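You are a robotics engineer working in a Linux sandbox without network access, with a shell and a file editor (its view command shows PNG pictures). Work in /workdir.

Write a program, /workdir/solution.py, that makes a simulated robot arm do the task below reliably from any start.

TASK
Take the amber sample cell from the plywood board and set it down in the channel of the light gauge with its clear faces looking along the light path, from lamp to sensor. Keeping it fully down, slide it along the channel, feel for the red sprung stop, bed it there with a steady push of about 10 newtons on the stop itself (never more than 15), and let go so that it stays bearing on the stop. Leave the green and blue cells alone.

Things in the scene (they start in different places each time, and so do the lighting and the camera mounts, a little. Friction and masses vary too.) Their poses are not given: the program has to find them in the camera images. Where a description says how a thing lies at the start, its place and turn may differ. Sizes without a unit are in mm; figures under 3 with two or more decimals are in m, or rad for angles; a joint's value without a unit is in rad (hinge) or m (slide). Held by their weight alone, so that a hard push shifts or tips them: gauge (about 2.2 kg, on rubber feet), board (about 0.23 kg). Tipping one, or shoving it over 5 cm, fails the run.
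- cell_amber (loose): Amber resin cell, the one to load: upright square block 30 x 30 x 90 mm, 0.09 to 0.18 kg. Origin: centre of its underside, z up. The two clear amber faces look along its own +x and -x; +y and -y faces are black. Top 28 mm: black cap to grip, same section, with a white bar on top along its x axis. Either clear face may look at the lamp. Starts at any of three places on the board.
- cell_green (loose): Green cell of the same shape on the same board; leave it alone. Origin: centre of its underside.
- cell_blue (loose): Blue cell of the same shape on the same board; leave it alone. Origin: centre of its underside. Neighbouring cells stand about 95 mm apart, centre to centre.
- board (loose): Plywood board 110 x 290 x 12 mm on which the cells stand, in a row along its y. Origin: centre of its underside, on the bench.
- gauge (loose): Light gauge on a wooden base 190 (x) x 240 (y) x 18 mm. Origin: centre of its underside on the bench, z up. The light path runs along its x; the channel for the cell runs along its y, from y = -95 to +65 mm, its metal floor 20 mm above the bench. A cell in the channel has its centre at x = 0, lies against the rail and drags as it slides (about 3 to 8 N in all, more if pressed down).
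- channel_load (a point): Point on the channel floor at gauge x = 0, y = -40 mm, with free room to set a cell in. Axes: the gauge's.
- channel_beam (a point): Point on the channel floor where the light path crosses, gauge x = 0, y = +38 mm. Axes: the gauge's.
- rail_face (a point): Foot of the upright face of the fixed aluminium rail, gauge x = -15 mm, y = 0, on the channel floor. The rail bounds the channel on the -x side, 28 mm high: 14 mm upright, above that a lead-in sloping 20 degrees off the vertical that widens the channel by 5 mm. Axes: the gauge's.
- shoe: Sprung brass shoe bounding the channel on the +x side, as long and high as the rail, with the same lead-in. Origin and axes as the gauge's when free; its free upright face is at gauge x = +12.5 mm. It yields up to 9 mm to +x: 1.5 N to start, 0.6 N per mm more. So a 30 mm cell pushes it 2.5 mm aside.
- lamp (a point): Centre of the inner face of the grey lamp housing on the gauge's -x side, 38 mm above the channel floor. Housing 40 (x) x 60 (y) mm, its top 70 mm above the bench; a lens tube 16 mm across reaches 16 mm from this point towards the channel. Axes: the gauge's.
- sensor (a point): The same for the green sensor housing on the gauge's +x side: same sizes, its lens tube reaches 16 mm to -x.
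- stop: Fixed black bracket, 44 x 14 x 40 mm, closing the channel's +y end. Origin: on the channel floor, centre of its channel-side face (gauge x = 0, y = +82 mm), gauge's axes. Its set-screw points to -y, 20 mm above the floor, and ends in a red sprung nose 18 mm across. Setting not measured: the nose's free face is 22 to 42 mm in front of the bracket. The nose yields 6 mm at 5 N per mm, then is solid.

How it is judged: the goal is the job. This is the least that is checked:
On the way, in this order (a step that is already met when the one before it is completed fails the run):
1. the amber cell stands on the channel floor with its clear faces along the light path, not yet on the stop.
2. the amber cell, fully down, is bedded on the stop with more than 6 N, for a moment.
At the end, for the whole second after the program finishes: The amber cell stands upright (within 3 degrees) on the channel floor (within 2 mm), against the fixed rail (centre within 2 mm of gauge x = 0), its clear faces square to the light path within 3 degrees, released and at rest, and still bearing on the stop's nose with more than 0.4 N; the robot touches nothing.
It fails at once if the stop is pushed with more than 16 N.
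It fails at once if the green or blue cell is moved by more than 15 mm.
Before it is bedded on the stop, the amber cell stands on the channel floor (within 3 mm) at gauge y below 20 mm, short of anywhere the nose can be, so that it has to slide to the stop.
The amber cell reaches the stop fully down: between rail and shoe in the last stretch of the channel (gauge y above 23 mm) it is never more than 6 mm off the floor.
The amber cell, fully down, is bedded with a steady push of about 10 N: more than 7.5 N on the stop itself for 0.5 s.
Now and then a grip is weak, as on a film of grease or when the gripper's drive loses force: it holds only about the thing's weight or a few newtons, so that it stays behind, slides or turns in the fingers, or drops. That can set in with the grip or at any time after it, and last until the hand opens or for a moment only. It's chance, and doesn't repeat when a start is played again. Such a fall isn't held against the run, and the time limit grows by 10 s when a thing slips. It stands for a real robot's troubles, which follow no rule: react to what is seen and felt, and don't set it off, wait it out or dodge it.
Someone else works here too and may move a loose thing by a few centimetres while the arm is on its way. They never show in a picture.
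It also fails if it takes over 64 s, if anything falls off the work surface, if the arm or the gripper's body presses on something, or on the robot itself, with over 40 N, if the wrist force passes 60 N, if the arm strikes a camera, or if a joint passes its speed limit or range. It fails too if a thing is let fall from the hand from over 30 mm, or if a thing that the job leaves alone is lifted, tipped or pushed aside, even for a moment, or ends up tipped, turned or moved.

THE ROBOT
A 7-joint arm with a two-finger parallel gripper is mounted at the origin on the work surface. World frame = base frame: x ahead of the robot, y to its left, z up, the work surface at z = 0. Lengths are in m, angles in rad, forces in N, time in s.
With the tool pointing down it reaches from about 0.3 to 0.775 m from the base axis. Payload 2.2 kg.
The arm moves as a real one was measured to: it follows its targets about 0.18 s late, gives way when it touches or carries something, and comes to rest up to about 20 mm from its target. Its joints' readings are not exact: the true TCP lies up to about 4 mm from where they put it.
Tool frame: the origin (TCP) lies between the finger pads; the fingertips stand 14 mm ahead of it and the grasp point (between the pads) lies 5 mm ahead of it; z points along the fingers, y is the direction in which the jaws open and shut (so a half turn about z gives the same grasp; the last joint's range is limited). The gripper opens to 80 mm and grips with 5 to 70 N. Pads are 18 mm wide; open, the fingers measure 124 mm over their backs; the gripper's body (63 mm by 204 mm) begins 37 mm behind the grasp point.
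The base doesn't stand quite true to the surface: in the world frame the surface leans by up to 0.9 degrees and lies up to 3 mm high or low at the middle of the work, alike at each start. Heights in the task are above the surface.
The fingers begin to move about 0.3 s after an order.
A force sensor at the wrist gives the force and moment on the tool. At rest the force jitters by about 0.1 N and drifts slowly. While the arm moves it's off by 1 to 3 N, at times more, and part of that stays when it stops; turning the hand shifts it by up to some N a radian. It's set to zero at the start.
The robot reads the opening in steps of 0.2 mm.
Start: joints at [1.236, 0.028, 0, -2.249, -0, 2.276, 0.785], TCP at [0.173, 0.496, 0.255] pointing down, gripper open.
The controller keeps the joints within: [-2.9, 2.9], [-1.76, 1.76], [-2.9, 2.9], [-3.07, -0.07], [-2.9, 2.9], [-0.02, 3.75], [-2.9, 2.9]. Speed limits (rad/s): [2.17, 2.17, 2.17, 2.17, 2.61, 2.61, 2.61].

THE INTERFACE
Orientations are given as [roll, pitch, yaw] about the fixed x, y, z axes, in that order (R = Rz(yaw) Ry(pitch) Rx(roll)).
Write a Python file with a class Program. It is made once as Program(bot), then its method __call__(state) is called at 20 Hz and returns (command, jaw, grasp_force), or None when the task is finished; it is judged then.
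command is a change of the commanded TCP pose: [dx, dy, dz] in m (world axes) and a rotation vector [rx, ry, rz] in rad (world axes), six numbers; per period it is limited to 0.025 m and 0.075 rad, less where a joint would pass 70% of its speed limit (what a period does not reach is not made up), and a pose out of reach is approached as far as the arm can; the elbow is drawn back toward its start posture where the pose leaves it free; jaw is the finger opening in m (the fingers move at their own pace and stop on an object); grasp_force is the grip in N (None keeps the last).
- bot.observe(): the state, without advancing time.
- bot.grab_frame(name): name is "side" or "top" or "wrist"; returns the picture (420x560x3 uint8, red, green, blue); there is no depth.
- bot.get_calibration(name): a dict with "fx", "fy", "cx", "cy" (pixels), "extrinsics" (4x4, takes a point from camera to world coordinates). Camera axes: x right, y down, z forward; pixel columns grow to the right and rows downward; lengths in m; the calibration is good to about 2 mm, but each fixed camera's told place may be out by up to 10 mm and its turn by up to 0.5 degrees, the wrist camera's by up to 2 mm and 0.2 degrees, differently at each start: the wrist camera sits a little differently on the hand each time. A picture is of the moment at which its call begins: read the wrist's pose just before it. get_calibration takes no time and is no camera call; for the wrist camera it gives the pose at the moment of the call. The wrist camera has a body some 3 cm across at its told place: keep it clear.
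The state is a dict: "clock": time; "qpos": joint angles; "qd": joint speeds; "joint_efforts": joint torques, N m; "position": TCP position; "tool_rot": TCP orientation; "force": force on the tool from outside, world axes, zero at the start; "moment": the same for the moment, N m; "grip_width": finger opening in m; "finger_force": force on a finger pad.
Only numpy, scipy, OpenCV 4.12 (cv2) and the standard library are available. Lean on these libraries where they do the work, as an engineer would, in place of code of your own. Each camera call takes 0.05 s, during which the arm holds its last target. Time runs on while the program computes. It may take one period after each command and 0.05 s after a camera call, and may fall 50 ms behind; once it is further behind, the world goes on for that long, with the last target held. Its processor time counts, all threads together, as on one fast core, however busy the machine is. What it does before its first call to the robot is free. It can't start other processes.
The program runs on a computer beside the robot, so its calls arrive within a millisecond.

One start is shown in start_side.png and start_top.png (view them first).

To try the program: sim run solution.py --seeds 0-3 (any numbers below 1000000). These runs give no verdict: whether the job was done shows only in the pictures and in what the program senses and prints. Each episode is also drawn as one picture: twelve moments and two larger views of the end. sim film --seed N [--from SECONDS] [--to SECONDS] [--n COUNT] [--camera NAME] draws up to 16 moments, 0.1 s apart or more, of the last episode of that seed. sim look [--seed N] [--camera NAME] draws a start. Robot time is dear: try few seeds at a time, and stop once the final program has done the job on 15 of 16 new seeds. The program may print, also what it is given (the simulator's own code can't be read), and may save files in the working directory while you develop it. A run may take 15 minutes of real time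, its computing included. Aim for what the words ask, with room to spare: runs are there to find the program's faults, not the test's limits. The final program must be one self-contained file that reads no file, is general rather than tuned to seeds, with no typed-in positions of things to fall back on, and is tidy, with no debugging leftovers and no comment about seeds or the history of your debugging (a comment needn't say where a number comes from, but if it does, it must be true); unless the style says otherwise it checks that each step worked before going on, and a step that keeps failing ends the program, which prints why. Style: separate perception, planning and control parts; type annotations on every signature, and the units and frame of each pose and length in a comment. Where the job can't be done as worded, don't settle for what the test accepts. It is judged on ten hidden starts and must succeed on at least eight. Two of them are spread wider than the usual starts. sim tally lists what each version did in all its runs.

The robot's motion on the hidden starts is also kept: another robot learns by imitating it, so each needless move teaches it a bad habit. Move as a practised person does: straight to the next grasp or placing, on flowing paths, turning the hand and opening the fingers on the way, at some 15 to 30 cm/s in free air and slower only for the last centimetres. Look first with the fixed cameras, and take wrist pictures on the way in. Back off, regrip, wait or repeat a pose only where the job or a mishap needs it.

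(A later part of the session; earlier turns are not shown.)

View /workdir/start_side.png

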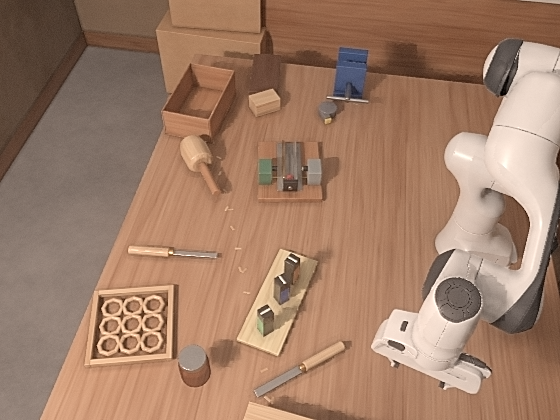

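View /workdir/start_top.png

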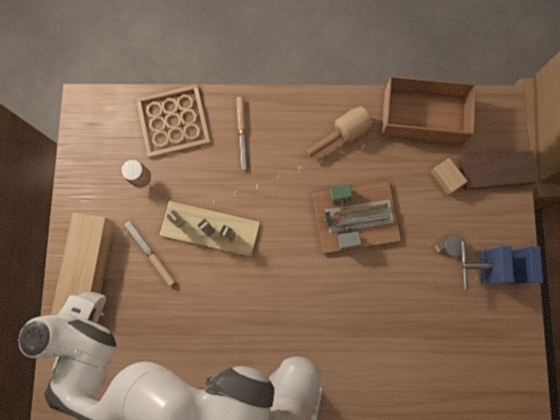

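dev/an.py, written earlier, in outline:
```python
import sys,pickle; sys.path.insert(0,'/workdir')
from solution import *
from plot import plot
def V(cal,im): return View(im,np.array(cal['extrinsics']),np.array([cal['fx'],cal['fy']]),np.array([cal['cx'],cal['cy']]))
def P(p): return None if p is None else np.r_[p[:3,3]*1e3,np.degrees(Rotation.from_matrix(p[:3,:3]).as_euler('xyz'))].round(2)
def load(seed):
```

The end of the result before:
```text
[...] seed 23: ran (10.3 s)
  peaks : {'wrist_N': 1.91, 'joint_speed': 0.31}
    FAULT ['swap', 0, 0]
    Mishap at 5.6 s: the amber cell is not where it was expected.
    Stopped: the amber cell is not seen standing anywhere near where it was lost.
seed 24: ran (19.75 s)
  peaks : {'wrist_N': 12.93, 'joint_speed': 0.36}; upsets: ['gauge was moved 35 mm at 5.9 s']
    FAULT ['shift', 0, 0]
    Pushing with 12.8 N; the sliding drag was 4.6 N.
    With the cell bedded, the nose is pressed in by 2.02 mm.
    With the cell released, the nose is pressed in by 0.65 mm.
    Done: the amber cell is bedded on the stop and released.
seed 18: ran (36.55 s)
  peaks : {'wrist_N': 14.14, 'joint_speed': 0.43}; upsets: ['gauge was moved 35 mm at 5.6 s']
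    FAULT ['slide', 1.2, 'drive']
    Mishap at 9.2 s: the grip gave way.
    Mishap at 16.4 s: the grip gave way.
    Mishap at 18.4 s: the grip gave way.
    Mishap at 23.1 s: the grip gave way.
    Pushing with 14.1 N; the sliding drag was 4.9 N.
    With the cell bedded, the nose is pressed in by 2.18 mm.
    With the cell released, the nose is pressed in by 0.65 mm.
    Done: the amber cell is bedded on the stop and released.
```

```bash
cd /workdir; python3 dev/an.py 18 8 30; python3 - <<'E'
import sys; sys.path.insert(0,'dev')
from an import *
L,p=load(22); L2,q=load(23); sheet(p[-6:-1]+[q[1],q[3],q[6]]+q[-5:-1])
for l in L:
    if 4.1<l['st']['clock']<5.7: print('%.2f'%l['st']['clock'],l['st']['position']*1e3,'%.1f'%(l['st']['grip_width']*1e3),l['st']['force']-l['zero'],l['phase'])
E
```

View /workdir/pics/p.png

View /workdir/pics/w.png

```text
4.15 [516.92 226.15  93.47] 30.2 [ 0.69 -0.81 -1.7 ] carry/follow
4.20 [517.7  226.45  97.48] 30.2 [ 0.01 -0.58 -1.9 ] carry/follow
4.25 [518.06 226.87 103.47] 30.2 [ 0.15 -0.21 -2.52] carry/follow
4.30 [518.08 227.32 111.45] 30.2 [-0.05  0.07 -2.14] carry/follow
4.35 [517.77 227.8  121.33] 30.2 [ 0.74 -0.9  -1.86] carry/follow
4.40 [517.2  228.09 133.02] 30.2 [-0.42  0.15 -2.49] carry/follow
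4.45 [516.43 227.97 146.35] 30.2 [-0.54  0.93 -2.38] carry/follow
4.50 [515.58 227.55 160.91] 30.2 [-0.45  0.42 -1.42] carry/follow
4.55 [514.71 227.03 175.97] 30.2 [ 0.6   0.88 -0.63] carry/follow
4.60 [513.96 225.97 190.51] 30.2 [-0.06  1.12  0.1 ] carry/follow
4.65 [513.88 223.64 203.57] 30.4 [-0.65  1.88  1.59] carry/follow
4.70 [515.13 219.18 214.34] 30.4 [-0.1   1.04  2.08] carry/follow
4.75 [517.53 211.94 221.82] 30.4 [-0.97  2.53  2.36] carry/follow
4.80 [520.49 201.4  225.56] 30.4 [-0.32  2.63  2.64] carry/follow
4.85 [523.15 187.87 226.  ] 30.4 [-0.1  2.   2.6] carry/follow
4.90 [525.82 172.58 224.34] 30.4 [-0.26  1.47  0.68] carry/follow
4.95 [528.55 156.68 221.79] 30.4 [ 0.27  0.66 -0.53] carry/follow
5.00 [530.92 140.95 219.32] 30.4 [0.99 0.36 0.03] carry/follow
5.05 [533.05 125.86 217.37] 30.4 [ 0.11 -0.51 -0.64] carry/follow
5.10 [535.07 111.47 216.07] 30.4 [-0.08 -0.65 -0.4 ] carry/follow
5.15 [537.03  97.68 215.39] 28.4 [-1.14 -0.6  -0.84] carry/follow
5.20 [539.04  84.35 215.26] 24.3 [-1.38 -0.23 -1.12] retrieve/move/follow
5.25 [540.94  71.4  215.42] 19.7 [0.36 0.74 0.47] retrieve/move/follow
5.30 [542.45  59.13 215.54] 14.8 [-0.08 -0.94 -1.13] retrieve/move/follow
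5.35 [543.35  50.49 215.61] 9.8 [ 0.24 -3.24  0.03] retrieve/move/follow
5.40 [543.59  47.86 215.61] 4.8 [-0.07 -2.49  0.32] retrieve/move/follow
5.45 [543.33  50.51 215.53] 1.6 [-0.24 -1.29  0.27] retrieve/move/follow
5.50 [542.69  56.6  215.36] 0.7 [-0.11  0.05  0.65] retrieve/move/follow
5.55 [541.78  64.45 215.17] 0.5 [0.4  0.68 0.36] retrieve/move/follow
5.60 [540.69  72.75 215.  ] 0.5 [-0.24  0.94  0.82] retrieve/move/follow
5.65 [539.59  80.24 214.84] 0.5 [-0.39  1.58  0.24] retrieve/move/follow
```

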